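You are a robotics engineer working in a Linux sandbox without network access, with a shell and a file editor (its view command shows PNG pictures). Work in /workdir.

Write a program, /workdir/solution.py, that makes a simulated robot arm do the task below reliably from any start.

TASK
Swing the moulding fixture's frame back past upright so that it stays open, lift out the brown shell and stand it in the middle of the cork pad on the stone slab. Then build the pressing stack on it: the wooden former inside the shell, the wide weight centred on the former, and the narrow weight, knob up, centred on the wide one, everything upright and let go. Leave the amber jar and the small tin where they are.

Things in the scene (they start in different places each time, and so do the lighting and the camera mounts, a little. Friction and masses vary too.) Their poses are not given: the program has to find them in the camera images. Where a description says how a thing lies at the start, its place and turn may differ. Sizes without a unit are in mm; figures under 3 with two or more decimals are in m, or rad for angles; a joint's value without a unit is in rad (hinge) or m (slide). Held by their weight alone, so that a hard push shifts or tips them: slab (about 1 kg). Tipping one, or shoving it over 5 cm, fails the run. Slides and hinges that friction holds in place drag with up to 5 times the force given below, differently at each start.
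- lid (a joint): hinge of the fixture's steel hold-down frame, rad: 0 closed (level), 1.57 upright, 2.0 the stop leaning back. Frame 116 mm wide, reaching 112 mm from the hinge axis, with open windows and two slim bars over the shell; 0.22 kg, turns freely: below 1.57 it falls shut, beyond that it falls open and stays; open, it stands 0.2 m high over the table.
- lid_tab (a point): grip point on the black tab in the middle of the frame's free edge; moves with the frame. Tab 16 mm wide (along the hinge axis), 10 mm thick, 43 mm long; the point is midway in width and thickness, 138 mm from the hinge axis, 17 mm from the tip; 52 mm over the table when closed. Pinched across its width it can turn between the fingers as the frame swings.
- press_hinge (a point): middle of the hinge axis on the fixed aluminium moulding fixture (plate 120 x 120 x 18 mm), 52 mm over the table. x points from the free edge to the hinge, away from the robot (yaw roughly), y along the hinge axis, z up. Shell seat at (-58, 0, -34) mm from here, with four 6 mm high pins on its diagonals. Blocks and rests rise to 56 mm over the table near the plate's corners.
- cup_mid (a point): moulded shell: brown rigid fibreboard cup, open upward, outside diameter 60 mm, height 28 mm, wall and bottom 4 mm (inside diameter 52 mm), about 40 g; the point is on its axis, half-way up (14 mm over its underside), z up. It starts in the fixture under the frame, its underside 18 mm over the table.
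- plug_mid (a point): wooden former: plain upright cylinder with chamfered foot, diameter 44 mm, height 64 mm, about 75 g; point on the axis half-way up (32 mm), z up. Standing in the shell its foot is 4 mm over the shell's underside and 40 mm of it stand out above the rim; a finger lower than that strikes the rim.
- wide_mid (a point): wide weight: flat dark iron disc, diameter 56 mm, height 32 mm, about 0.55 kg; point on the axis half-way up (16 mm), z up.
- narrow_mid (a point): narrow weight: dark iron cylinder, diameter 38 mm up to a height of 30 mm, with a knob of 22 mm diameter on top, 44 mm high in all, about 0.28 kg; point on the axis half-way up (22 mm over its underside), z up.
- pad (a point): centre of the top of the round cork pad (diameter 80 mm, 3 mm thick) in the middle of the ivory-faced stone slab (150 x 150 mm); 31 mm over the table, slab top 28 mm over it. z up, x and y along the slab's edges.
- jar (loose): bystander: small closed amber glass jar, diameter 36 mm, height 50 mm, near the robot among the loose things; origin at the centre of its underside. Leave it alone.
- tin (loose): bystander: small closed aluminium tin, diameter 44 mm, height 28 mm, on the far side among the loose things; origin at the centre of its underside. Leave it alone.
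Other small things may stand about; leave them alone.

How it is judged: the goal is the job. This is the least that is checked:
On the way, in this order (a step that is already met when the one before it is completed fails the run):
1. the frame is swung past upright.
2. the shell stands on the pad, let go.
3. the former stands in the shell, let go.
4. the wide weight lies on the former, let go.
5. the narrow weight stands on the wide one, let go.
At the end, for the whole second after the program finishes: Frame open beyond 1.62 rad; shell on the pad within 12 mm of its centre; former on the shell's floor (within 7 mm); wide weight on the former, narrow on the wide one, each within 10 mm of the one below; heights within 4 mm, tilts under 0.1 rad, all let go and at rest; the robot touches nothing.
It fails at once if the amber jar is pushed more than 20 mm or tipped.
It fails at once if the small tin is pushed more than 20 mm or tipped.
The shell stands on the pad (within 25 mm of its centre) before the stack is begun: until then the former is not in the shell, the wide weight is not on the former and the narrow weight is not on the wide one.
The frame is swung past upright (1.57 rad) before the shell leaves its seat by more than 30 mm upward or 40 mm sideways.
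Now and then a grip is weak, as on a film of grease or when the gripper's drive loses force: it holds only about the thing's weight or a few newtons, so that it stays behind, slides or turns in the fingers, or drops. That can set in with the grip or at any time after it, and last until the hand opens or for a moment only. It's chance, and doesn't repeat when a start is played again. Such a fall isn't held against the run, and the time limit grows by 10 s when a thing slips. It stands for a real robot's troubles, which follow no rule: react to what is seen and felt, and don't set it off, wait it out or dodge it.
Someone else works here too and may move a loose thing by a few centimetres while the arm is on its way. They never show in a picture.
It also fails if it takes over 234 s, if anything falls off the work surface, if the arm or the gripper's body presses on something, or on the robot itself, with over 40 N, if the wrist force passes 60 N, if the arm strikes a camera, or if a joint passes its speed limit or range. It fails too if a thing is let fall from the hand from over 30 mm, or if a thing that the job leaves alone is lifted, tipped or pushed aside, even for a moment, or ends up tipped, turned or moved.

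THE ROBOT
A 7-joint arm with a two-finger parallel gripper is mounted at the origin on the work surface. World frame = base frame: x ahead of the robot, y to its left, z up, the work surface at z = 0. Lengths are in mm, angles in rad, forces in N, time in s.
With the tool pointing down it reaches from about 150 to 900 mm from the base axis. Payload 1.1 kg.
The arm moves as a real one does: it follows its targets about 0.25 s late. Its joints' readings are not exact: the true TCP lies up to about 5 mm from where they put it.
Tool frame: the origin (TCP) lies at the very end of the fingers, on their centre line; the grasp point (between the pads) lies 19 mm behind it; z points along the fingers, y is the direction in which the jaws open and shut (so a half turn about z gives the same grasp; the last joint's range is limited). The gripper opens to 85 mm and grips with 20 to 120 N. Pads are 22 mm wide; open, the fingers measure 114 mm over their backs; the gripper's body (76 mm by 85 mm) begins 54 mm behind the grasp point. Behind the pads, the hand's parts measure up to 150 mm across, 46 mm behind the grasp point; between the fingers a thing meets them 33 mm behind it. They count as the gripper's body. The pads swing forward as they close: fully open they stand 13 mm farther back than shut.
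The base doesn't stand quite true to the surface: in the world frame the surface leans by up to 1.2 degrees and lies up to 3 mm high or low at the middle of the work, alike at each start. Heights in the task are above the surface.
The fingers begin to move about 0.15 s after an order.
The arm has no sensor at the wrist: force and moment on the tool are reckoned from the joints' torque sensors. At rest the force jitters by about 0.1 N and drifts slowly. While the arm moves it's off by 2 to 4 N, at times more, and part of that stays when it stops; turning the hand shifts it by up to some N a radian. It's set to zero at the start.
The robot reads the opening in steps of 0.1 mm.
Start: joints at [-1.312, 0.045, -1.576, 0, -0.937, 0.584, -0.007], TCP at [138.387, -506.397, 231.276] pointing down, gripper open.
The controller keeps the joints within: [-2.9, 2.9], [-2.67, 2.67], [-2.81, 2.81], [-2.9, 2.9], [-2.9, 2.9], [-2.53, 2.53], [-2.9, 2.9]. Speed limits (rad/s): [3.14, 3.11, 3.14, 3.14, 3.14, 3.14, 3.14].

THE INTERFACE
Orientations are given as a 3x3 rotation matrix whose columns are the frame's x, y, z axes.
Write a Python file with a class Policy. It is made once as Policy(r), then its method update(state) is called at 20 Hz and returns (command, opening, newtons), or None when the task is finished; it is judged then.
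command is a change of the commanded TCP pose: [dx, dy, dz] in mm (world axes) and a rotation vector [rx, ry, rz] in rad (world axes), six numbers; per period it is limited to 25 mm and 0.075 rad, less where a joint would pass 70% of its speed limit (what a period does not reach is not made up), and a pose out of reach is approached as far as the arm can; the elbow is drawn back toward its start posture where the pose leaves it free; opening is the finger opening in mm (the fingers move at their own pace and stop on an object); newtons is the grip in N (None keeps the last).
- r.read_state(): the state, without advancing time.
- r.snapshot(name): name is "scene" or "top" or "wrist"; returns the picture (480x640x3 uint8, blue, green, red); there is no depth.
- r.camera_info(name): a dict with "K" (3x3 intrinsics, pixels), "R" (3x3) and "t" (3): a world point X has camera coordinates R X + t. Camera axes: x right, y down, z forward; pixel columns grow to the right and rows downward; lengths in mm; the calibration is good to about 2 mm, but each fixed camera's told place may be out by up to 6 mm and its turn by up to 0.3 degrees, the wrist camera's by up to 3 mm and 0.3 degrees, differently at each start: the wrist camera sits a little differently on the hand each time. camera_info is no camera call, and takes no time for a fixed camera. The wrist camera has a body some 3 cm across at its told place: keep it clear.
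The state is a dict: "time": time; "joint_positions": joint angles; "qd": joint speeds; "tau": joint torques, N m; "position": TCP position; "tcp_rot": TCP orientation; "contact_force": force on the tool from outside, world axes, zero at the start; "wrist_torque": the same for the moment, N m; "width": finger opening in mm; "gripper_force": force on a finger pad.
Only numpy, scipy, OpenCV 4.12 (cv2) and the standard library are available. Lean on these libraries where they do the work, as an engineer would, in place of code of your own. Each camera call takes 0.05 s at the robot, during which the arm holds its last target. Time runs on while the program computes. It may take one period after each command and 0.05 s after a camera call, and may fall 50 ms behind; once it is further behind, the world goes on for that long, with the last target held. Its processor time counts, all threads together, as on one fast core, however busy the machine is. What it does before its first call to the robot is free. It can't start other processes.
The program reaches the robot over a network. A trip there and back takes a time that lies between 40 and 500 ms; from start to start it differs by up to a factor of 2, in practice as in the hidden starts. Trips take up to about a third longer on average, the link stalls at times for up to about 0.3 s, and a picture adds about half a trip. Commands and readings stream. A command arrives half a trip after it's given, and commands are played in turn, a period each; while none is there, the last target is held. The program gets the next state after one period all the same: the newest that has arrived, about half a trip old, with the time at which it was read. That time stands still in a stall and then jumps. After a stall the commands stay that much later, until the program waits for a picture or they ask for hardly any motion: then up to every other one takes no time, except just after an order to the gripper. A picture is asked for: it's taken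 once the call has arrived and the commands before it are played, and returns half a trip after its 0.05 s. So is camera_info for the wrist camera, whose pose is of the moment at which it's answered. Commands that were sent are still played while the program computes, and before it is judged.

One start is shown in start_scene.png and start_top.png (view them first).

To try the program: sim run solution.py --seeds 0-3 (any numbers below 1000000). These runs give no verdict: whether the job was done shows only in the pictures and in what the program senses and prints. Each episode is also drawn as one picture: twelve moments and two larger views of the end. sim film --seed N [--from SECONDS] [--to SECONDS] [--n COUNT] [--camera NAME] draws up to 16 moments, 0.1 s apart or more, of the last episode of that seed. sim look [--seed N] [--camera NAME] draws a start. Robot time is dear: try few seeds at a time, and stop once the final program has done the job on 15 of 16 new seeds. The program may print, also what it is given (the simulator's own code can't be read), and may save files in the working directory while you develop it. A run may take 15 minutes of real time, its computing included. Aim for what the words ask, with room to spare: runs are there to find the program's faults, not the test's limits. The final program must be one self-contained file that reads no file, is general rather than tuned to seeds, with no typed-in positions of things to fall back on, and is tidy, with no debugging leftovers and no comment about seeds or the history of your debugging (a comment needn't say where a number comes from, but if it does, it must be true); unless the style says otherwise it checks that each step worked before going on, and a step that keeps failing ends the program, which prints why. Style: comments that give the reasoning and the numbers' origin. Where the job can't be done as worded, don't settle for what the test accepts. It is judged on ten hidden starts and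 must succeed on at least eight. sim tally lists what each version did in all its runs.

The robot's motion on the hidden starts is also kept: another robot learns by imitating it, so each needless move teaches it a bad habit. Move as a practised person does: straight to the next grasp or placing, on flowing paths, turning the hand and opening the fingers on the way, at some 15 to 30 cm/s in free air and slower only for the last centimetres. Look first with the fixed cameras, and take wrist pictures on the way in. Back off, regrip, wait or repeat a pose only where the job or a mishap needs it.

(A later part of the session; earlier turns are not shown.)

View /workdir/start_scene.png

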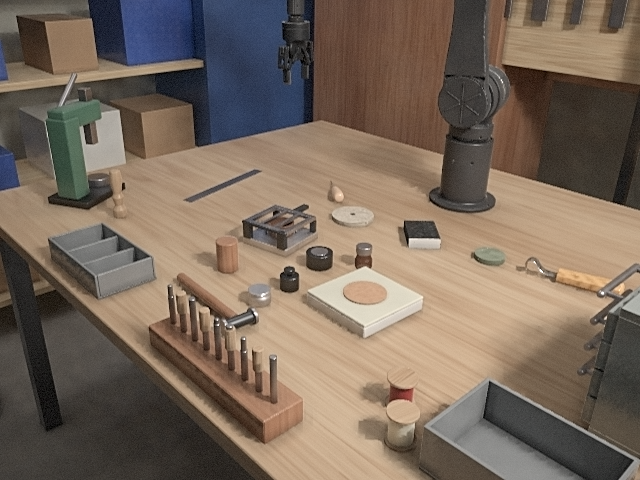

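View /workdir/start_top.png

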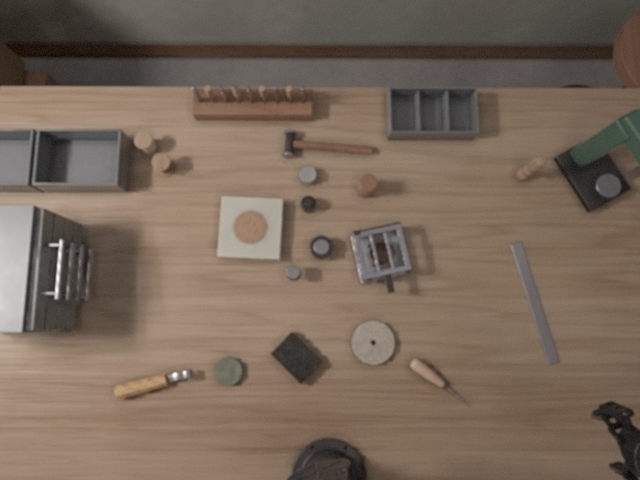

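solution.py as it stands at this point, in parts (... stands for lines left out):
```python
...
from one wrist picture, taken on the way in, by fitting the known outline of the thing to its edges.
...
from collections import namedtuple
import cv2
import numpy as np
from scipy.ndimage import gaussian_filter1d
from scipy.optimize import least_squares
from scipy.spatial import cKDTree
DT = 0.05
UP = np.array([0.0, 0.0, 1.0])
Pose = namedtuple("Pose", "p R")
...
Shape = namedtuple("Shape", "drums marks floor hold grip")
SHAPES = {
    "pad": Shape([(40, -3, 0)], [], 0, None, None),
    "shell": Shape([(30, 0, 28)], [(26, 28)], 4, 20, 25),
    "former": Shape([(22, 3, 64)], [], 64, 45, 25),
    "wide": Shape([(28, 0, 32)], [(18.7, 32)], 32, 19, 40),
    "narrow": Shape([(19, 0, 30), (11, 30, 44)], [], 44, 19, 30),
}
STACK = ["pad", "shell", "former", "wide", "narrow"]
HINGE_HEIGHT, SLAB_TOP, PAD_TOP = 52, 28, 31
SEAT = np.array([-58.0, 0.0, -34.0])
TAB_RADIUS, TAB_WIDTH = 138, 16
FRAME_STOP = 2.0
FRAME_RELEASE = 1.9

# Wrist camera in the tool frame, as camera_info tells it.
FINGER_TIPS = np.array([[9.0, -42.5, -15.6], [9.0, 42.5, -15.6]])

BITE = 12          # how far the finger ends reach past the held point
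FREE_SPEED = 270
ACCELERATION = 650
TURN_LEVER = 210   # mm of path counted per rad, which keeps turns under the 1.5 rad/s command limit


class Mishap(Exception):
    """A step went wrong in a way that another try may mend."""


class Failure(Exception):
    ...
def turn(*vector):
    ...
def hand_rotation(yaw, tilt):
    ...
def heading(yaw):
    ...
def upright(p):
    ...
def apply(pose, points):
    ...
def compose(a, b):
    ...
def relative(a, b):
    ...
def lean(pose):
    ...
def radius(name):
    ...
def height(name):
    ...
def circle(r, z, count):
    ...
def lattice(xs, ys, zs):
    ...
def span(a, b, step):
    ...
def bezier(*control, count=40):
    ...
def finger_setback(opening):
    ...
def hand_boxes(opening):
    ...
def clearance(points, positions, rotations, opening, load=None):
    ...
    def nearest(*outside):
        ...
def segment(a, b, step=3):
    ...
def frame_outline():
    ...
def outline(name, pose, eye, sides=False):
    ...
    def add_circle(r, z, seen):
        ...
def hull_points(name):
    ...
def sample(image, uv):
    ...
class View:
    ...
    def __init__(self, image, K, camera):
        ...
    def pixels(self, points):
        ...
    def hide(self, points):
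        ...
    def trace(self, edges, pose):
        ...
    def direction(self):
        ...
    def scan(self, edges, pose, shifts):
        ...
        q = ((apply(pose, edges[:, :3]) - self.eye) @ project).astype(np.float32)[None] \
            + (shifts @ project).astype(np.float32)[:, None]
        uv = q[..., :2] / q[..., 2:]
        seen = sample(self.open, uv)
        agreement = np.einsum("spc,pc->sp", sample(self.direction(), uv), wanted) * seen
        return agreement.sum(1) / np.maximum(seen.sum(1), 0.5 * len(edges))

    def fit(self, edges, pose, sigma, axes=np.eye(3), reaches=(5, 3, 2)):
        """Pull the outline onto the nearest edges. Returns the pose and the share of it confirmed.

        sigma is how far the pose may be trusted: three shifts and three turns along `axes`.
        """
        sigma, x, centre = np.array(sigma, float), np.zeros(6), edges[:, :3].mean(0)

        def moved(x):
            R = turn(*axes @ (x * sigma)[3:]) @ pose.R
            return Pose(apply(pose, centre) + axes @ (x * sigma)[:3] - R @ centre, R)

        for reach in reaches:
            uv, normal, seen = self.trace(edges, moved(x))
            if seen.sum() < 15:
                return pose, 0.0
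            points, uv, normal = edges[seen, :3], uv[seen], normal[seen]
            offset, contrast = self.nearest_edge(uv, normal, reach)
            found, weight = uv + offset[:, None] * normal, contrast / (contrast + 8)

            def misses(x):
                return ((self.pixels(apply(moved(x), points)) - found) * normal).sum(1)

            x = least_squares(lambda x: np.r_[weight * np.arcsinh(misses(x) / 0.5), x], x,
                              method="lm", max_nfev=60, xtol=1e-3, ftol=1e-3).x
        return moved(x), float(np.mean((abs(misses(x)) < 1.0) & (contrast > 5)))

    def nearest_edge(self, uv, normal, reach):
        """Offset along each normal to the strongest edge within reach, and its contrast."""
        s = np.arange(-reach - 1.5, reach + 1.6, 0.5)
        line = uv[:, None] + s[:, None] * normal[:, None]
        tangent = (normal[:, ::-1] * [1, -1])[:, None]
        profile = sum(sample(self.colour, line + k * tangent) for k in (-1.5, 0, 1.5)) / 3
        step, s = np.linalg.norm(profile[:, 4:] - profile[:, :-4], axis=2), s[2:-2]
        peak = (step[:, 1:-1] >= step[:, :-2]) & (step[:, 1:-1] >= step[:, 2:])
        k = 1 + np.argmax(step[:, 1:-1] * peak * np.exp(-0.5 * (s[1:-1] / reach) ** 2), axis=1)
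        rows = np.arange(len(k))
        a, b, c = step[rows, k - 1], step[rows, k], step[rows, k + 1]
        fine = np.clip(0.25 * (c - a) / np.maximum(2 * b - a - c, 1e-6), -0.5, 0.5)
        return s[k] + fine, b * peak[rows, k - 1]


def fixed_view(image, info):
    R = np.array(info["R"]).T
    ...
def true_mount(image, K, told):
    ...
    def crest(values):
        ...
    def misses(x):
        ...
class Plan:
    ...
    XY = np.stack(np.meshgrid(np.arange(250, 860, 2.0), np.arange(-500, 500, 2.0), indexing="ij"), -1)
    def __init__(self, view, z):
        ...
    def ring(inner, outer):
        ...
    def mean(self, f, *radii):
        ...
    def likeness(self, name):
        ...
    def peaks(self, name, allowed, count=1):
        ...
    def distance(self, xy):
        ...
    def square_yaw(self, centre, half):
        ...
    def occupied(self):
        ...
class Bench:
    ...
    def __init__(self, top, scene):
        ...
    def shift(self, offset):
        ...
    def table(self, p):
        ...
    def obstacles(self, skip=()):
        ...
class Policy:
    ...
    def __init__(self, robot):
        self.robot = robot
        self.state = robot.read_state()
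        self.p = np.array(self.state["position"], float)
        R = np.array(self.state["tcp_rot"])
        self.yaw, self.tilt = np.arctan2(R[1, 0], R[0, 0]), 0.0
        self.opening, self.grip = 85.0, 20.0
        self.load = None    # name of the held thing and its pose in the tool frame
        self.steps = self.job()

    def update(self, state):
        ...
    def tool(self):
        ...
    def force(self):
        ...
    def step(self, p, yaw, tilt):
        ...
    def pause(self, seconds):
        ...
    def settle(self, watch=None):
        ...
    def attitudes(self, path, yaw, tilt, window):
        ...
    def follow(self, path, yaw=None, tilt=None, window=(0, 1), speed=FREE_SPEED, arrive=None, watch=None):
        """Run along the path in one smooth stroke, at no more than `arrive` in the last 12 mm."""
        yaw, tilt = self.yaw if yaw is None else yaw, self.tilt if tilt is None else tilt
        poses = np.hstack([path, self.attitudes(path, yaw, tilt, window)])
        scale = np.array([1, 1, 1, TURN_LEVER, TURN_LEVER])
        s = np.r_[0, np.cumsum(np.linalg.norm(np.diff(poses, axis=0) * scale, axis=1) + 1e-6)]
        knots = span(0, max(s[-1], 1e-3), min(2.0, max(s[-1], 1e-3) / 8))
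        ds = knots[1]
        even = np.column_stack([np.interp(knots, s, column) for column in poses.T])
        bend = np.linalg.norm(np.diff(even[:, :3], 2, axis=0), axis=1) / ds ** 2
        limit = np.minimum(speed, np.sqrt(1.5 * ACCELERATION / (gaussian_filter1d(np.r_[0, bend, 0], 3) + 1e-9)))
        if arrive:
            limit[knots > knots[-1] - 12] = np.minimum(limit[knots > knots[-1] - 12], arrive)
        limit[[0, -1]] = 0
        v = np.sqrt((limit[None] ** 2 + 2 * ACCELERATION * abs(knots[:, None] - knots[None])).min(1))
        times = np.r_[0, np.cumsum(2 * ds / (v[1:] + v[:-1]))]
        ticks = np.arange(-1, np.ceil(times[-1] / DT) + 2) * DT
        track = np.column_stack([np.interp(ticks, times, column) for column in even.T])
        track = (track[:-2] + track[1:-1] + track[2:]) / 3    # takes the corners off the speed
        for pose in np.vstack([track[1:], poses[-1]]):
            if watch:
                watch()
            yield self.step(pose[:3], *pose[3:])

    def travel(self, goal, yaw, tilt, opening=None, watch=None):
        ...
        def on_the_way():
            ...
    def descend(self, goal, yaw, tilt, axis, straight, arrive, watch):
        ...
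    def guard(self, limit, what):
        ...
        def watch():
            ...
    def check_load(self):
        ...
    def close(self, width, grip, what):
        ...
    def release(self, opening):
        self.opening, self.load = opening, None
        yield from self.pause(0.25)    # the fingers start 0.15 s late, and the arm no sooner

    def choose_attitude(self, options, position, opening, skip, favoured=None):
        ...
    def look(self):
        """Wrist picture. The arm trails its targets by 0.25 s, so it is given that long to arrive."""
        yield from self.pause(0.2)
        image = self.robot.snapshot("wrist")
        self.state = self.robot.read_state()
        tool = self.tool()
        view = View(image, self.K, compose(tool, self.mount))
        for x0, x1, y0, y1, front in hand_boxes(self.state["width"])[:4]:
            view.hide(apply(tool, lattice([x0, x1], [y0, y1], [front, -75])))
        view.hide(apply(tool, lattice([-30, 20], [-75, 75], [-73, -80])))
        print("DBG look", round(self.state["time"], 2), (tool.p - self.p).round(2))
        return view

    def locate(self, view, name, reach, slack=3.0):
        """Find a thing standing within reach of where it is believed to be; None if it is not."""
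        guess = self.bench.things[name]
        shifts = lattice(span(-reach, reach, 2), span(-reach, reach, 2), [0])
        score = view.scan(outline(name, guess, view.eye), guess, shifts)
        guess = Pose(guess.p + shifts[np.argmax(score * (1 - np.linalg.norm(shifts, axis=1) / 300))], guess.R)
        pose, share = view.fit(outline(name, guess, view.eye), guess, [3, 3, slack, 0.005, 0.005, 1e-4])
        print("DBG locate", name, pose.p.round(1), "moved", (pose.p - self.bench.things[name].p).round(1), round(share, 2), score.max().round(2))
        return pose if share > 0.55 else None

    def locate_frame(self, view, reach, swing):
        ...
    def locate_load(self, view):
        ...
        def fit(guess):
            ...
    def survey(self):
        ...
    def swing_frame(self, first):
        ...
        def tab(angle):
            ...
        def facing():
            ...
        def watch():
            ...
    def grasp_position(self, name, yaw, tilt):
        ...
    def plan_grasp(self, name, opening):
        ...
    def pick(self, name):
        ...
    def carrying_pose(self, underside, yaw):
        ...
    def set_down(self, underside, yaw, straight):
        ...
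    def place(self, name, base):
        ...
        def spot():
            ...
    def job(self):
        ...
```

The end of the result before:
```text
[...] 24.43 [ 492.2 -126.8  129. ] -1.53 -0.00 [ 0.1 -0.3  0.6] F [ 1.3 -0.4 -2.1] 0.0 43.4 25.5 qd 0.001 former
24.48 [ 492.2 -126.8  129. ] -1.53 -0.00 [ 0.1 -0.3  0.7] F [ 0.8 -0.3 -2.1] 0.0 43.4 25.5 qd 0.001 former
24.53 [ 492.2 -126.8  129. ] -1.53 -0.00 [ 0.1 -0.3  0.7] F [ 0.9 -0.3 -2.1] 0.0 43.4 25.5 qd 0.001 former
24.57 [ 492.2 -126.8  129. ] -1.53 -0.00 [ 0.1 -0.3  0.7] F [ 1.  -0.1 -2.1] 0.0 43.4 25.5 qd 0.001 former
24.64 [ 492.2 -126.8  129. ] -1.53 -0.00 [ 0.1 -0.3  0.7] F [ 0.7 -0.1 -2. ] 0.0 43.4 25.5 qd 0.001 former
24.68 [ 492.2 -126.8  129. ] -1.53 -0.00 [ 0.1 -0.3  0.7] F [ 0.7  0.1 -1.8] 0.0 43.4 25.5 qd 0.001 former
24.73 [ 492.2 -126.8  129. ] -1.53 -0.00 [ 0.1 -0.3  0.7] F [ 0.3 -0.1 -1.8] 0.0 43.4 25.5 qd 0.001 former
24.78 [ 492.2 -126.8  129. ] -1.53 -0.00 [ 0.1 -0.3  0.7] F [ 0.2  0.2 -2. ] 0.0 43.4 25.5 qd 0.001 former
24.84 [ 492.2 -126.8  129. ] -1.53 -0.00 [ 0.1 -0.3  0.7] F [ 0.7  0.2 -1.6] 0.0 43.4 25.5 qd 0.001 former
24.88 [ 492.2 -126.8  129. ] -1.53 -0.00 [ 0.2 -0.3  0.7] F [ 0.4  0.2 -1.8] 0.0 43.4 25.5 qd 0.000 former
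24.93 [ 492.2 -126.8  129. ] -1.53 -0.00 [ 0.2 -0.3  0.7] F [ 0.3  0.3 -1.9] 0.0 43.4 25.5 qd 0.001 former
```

```bash
cd /workdir; cat > idn.py <<'E'
import pickle,numpy as np
from scipy.optimize import least_squares
from scipy.signal import lfilter
R=pickle.load(open('d/r0.pkl','rb')); L=R['log']
t=np.array([l[0]['time'] for l in L]); P=np.array([l[0]['position'] for l in L]); C=np.array([l[1] for l in L])
for a,b in((2,5.7),(16.3,19.8),(20.2,23.4),(11.5,15.8)):
    k=np.where((t>a)&(t<b))[0]
    if a==2: k=np.arange(0,k[-1])
    h=.002; tt=np.arange(-1,len(k)*.05+1,h); c=np.column_stack([np.interp(tt,np.arange(len(k))*.05,C[k,i]) for i in range(3)])
    def f(x):
        y=c-c[0]
        for tau in x[1:3]: al=np.exp(-h/abs(tau)); y=lfilter([1-al],[1,-al],y,axis=0)
        y=y+c[0]; return (np.column_stack([np.interp(t[k]-t[k[0]]-x[0],tt,y[:,i]) for i in range(3)])-P[k])[12:].ravel()
    r=least_squares(f,[.2,.12,.07],loss='soft_l1'); print(r.x,np.median(abs(r.fun)),abs(r.fun).max())
E
python3 idn.py
```

```text
[1.82906283e+00 1.59890571e-01 2.75461518e-04] 1.4594025181885542 3.314300031752623
[0.40504915 0.0661775  0.06616942] 1.66611086556685 4.876856713839807
[4.26039558e-01 9.76748853e-02 1.55990857e-04] 0.528137555523827 3.4376153694666343
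[0.43000137 0.0961986  0.00112906] 0.6504379080164515 3.749528780187859
```

```bash
cd /workdir; python3 - <<'E'
s=open('solution.py').read()
s=s.replace("TURN_LEVER = 210 ","LEAD = 0.09        # the servo's own lag, measured as 0.1 s; targets run ahead by nearly that much\nTURN_LEVER = 250 ")
s=s.replace("""        for pose in np.vstack([track[1:], poses[-1]]):
""","""        track = np.vstack([poses[0], track[1:], poses[-1], poses[-1]])
        for pose in track[1:-1] + LEAD * (track[2:] - track[:-2]) / (2 * DT):
""")
s=s.replace("""            yield self.step(pose[:3], *pose[3:])
""","""            yield self.step(pose[:3], *pose[3:])
        yield self.step(poses[-1, :3], yaw, tilt)
""")
s=s.replace("yield from self.pause(0.2)\n        image","yield from self.pause(0.25)\n        image")
s=s.replace("""self.p = np.array(self.state["position"], float)""","""self.p = np.array(self.state["position"]) + START_SAG""")
s=s.replace("BITE = 12 ","# The stated start pose, which is the first target, less the reading at the start.\nSTART_SAG = np.array([0.07, -0.36, 0.65])\n\nBITE = 12 ")
open('solution.py','w').write(s)
E
cat > cal.py <<'E'
exec(open('/workdir/dev.py').read())
_P=Policy
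class Policy(_P):
    def job(s):
        s.survey(); REC['mount']=tuple(s.mount); b=s.bench; pad=b.things['pad'].p.copy(); U=S.UP
        for i,(d,z,yaw) in enumerate([(0,70,-1.5),(0,70,0),(0,70,1.5),(60,70,1.5),(20,20,1.5),(20,150,1.5)]):
            g=pad+z*U-d*S.heading(yaw)
            if i==0: yield from s.travel(g,yaw,0)
            else: yield from s.follow(np.linspace(s.p,g,10),yaw,0)
            v=yield from s.look(); s.locate(v,'pad',20,10)
            yield from s.pause(.4)
            v=yield from s.look(); q=s.locate(v,'pad',20,10)
        s.opening=0
        yield from s.follow(np.linspace(s.p,q.p+8*U,10)); yield from s.settle(); f=s.force()[2]
        while s.force()[2]-f<4: yield s.step(s.p-.15*U,s.yaw,0)
        print('TOUCH',s.tool().p,s.force()[2]-f); yield from s.pause(.8); print('TOUCH',s.tool().p,s.p,s.force()[2]-f)
        yield from s.follow(np.linspace(s.p,s.p+20*U,10))
E
sim run cal.py --seeds 0-1
```

```text
seed 0: ran (29.04 s, 0.22 s of it while the program computed)
  peaks (forces smoothed over 0.04 s; joint_speed as a share of its limit): {'wrist_N': 15.15, 'joint_speed': 0.33}
  printed:
    DBG mount [0.95 0.13 0.92] [ 0.   -0.52 -0.    0.52] [181.05 304.74 405.05 303.72]
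    DBG travel spare 81.4 apex 241.0
    DBG look 4.59 [-0.42 -0.32  0.22]
    DBG locate pad [ 493.1 -155.4   34.4] moved [ 1.1 -5.4  3.4] 0.54 0.68
    DBG look 5.65 [ 0.09 -0.03  0.05]
    DBG locate pad [ 492.9 -151.4   27.4] moved [ 0.9 -1.4 -3.6] 0.75 0.67
    DBG look 8.25 [ 0.27 -0.01  0.02]
    DBG locate pad [ 494.  -153.3   33. ] moved [ 2.  -3.3  2. ] 0.54 0.71
    DBG look 9.26 [ 0.04  0.11 -0.03]
    DBG locate pad [ 493.5 -153.    31.8] moved [ 1.5 -3.   0.8] 0.61 0.71
    DBG look 11.89 [ 0.07  0.08 -0.01]
    DBG locate pad [ 492.3 -152.5   28.1] moved [ 0.3 -2.5 -2.9] 0.93 0.72
    DBG look 12.92 [0.1  0.1  0.01]
    DBG locate pad [ 492.3 -152.5   28. ] moved [ 0.3 -2.5 -3. ] 0.93 0.72
    DBG look 14.32 [0.06 0.19 0.11]
    DBG locate pad [ 493.  -154.4   32. ] moved [ 1.  -4.4  1. ] 0.61 0.7
    DBG look 15.35 [-0.09 -0.09 -0.11]
    DBG locate pad [ 493.  -154.3   32.8] moved [ 1.  -4.3  1.8] 0.62 0.7
    DBG look 16.8 [ 0.08 -0.34  0.27]
    DBG locate pad [ 491.8 -152.6   26.9] moved [-0.2 -2.6 -4.1] 0.82 0.65
    DBG look 17.83 [-0.08 -0.1  -0.11]
    DBG locate pad [ 491.9 -152.7   27. ] moved [-0.1 -2.7 -4. ] 0.86 0.63
    DBG look 19.48 [-0.21  0.14 -0.55]
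    DBG locate pad [ 493.2 -153.3   29.7] moved [ 1.2 -3.3 -1.3] 0.93 0.75
    DBG look 20.51 [-0.04  0.1  -0.02]
    DBG locate pad [ 492.8 -153.1   28.6] moved [ 0.8 -3.1 -2.4] 0.86 0.73
    TOUCH [ 492.91192451 -153.07735094   25.83375748] 5.163964002332958
    TOUCH [ 492.93501555 -153.04969031   25.60888886] [ 492.84585287 -153.10251627   24.10133792] 15.161575381020956
    rec 1 cpu>0.1: [0.26]
seed 1: ran (31.82 s, 0.23 s of it while the program computed)
  peaks (forces smoothed over 0.04 s; joint_speed as a share of its limit): {'wrist_N': 14.24, 'joint_speed': 0.33}
  printed:
    DBG mount [0.64 3.07 0.16] [-0.   -0.25  0.    0.25] [173.87 302.89 396.79 302.37]
    DBG travel spare 82.9 apex 241.0
    DBG look 6.0 [-0.18 -0.56  0.27]
    DBG locate pad [470.9 333.2  37.1] moved [ 6.9 -6.8  6.1] 0.93 0.57
    DBG look 7.03 [0.09 0.01 0.11]
    DBG locate pad [470.6 332.8  37.2] moved [ 6.6 -7.2  6.2] 0.88 0.56
    DBG look 9.62 [ 0.04 -0.06  0.04]
    DBG locate pad [470.2 332.2  38.3] moved [ 6.2 -7.8  7.3] 0.8 0.56
    DBG look 10.68 [-0.01 -0.04  0.03]
    DBG locate pad [470.1 332.2  38.5] moved [ 6.1 -7.8  7.5] 0.82 0.57
    DBG look 13.27 [-0.09  0.08  0.05]
    DBG locate pad [470.6 331.8  36.3] moved [ 6.6 -8.2  5.3] 0.84 0.64
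    DBG look 14.28 [-0.11  0.08  0.02]
    DBG locate pad [470.5 331.9  36.3] moved [ 6.5 -8.1  5.3] 0.84 0.64
    DBG look 15.71 [-0.06  0.25 -0.04]
    DBG locate pad [471.4 331.2  36.8] moved [ 7.4 -8.8  5.8] 0.91 0.52
    DBG look 16.73 [-0.02  0.01  0.03]
    DBG locate pad [471.5 331.4  36.8] moved [ 7.5 -8.6  5.8] 0.93 0.53
    DBG look 18.11 [ 0.33 -0.28  0.54]
    DBG locate pad [470.5 331.5  36.3] moved [ 6.5 -8.5  5.3] 0.95 0.47
    DBG look 19.14 [ 0.1  -0.21 -0.02]
    DBG locate pad [470.5 331.3  36.3] moved [ 6.5 -8.7  5.3] 0.95 0.45
    DBG look 20.77 [-0.15 -0.2  -0.51]
    DBG locate pad [471.7 332.2  36.4] moved [ 7.7 -7.8  5.4] 0.89 0.67
    DBG look 21.77 [-0.03 -0.06  0.02]
    DBG locate pad [470.  333.4  43. ] moved [ 6.  -6.6 12. ] 0.82 0.67
    TOUCH [470.09826007 333.28602933  35.58073649] 4.365377483787125
    TOUCH [470.11272862 333.31685928  35.41232828] [470.02476325 333.36830612  33.63873826] 12.719984121977399
    rec 2 cpu>0.1: [0.27]
seed 0 drawn, picture: /workdir/pics/film_16_0.png
seed 1 drawn, picture: /workdir/pics/film_16_1.png
2 run
```

```bash
cd /workdir; cat > z.py <<'E'
import pickle,sys,cv2,numpy as np
I=[]
for a in sys.argv[1:]:
    r,i=map(int,a.split(':')[:2]); R=pickle.load(open(f'd/r{r}.pkl','rb')); k=R['pics'][i]['k']
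    F=[f for f in R['fits'] if f[0]==k]; F=F[int(a.split(':')[2])] if a.count(':')>1 else F[-1]
    c=(F[1].min(0)+F[1].max(0))/2; h=np.ptp(F[1],axis=0).max()/2+18; s=300/h
    M=np.array([[s,0,300-s*c[0]],[0,s,300-s*c[1]]]); im=cv2.warpAffine(R['raw'][k][1],M,(600,600),flags=cv2.INTER_CUBIC)
    im=(255*(im/255.)**.75).astype('u1')
    for u in F[1]: cv2.circle(im,tuple((M@[*u,1]).round().astype(int).tolist()),1,(0,255,0),-1)
    cv2.putText(im,a+' %.2f'%F[2],(5,20),0,.7,(0,255,255),2); I.append(im)
while len(I)%3: I.append(0*I[0])
cv2.imwrite('w.png',np.vstack([np.hstack(I[i:i+3]) for i in range(0,len(I),3)]))
E
python3 z.py 1:0 1:3 1:5 1:9 2:9 2:11 0:1 0:3 0:4
```

View /workdir/w.png

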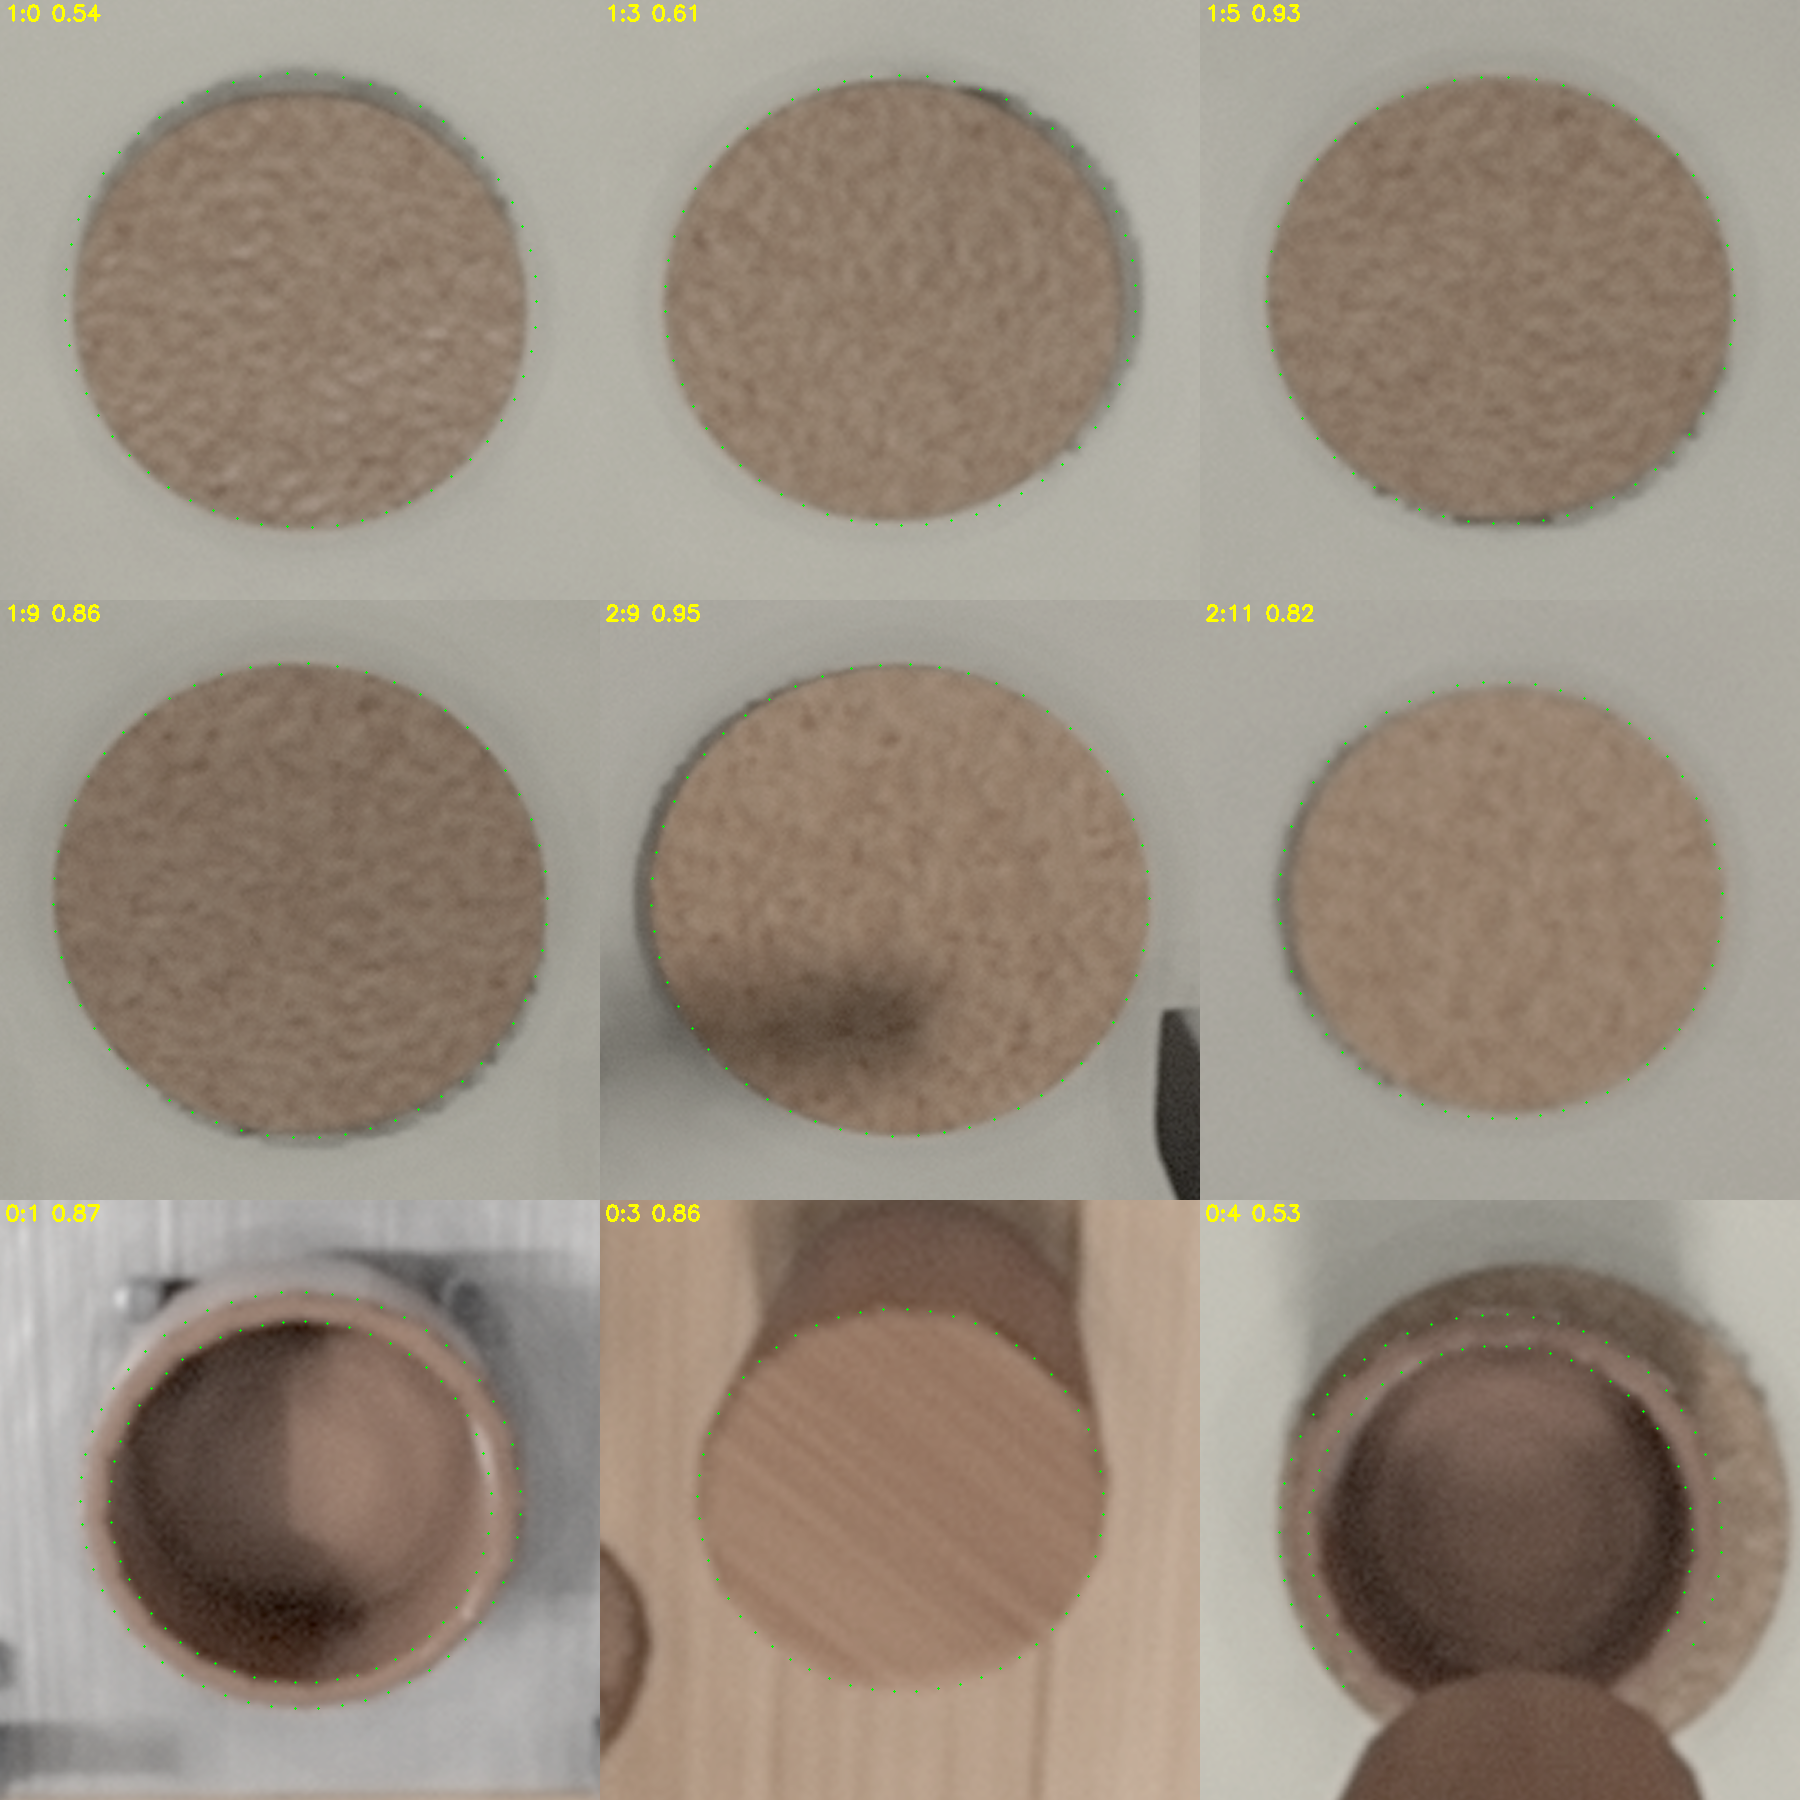

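```bash
cd /workdir; python3 - <<'E'
s=open('solution.py').read()
s=s.replace("def fit(self, edges, pose, sigma, axes=np.eye(3), reaches=(5, 3, 2)):","def fit(self, edges, pose, sigma, axes=np.eye(3), brightness=1):")
s=s.replace("for reach in reaches:","for reach in (5, 3, 2):").replace("self.nearest_edge(uv, normal, reach)","self.nearest_edge(uv, normal, reach, brightness)")
s=s.replace("def nearest_edge(self, uv, normal, reach):","def nearest_edge(self, uv, normal, reach, brightness):")
s=s.replace("for k in (-1.5, 0, 1.5)) / 3","for k in (-1.5, 0, 1.5)) / 3 * [brightness, 1, 1]")
s=s.replace("(contrast > 5)","(contrast > 3.5)")
s=s.replace("""        pose, share = view.fit(outline(name, guess, view.eye), guess, [3, 3, slack, 0.005, 0.005, 1e-4])
""","""        # The thin pad's shadow hugs its edge, so that edge is found by colour alone.
        pose, share = view.fit(outline(name, guess, view.eye), guess, [3, 3, slack, 0.005, 0.005, 1e-4],
                               brightness=name != "pad")
""")
open('solution.py','w').write(s)
E
cat > ba.py <<'E'
from solution import *
import pickle
np.set_printoptions(precision=2,suppress=True,linewidth=200)
for r,c,zt in((1,[492.8,-153,26.5],25.9),(2,[470.5,332,36],35.6)):
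    R=pickle.load(open(f'd/r{r}.pkl','rb')); D=[]; mount=Pose(*R['mount'])
    for P in R['pics']:
        v=View(R['raw'][P['k']][1],P['K'],Pose(*P['cam'])); v.open=P['open']; g=Pose(np.array(c,float),turn(.019,0,0)); e=outline('pad',g,v.eye)
        q,sh=v.fit(e,g,[3,3,10,.001,.001,1e-4],brightness=0); print(q.p,round(sh,2))
        uv,n,seen=v.trace(e,q); o,_=v.nearest_edge(uv,n,2,0); D.append((v,Pose(*P['tool']),e[seen,:3],(uv+o[:,None]*n)[seen],n[seen]))
    def f(x):
        out=[]
        for v,tool,e,uv,n in D[1::2]:
            v.camera=compose(tool,Pose(mount.p+[x[0],x[1],0],turn(*x[2:4],0)@mount.R)); v.eye=v.camera.p
            out.append(((v.pixels(apply(Pose(x[4:7],turn(.019,0,0)),e*x[7]))-uv)*n).sum(1))
        return np.concatenate(out)
    s=least_squares(f,[0,0,0,0,*c,1],loss='soft_l1',f_scale=.3); print('dxy',s.x[:2],'rot deg',np.degrees(s.x[2:4]),s.x[4:7],'scale %.4f'%s.x[7],'rms',s.fun.std(),'touch',zt)
E
python3 ba.py
```

```text
[ 493.2  -151.09   26.2 ] 1.0
[ 492.82 -151.23   26.32] 1.0
[ 491.66 -151.51   25.94] 1.0
[ 491.6  -151.58   26.14] 1.0
[ 492.07 -152.61   26.32] 1.0
[ 492.14 -152.58   26.35] 1.0
[ 492.59 -153.33   26.16] 1.0
[ 492.56 -153.11   26.18] 1.0
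[ 491.81 -152.56   26.19] 1.0
[ 491.87 -152.71   26.31] 1.0
[ 493.   -153.19   25.92] 1.0
[ 492.69 -153.04   25.37] 1.0
dxy [0.91 1.9 ] rot deg [0.4  0.04] [ 492.58 -151.95   25.43] scale 1.0038 rms 0.29648421073092146 touch 25.9
[470.82 332.95  36.9 ] 1.0
[470.62 332.62  37.06] 1.0
[470.17 332.18  36.77] 1.0
[470.1  332.21  36.77] 1.0
[470.51 331.75  36.76] 1.0
[470.49 331.72  36.73] 1.0
[471.3  331.1   37.31] 1.0
[471.39 331.33  37.28] 1.0
[470.56 331.38  36.69] 1.0
[470.52 331.23  36.79] 1.0
[471.5  332.17  37.17] 1.0
[471.25 332.08  36.64] 1.0
dxy [2.38 1.04] rot deg [ 0.29 -0.43] [470.79 332.18  36.71] scale 1.0042 rms 0.39924089936063256 touch 35.6
```

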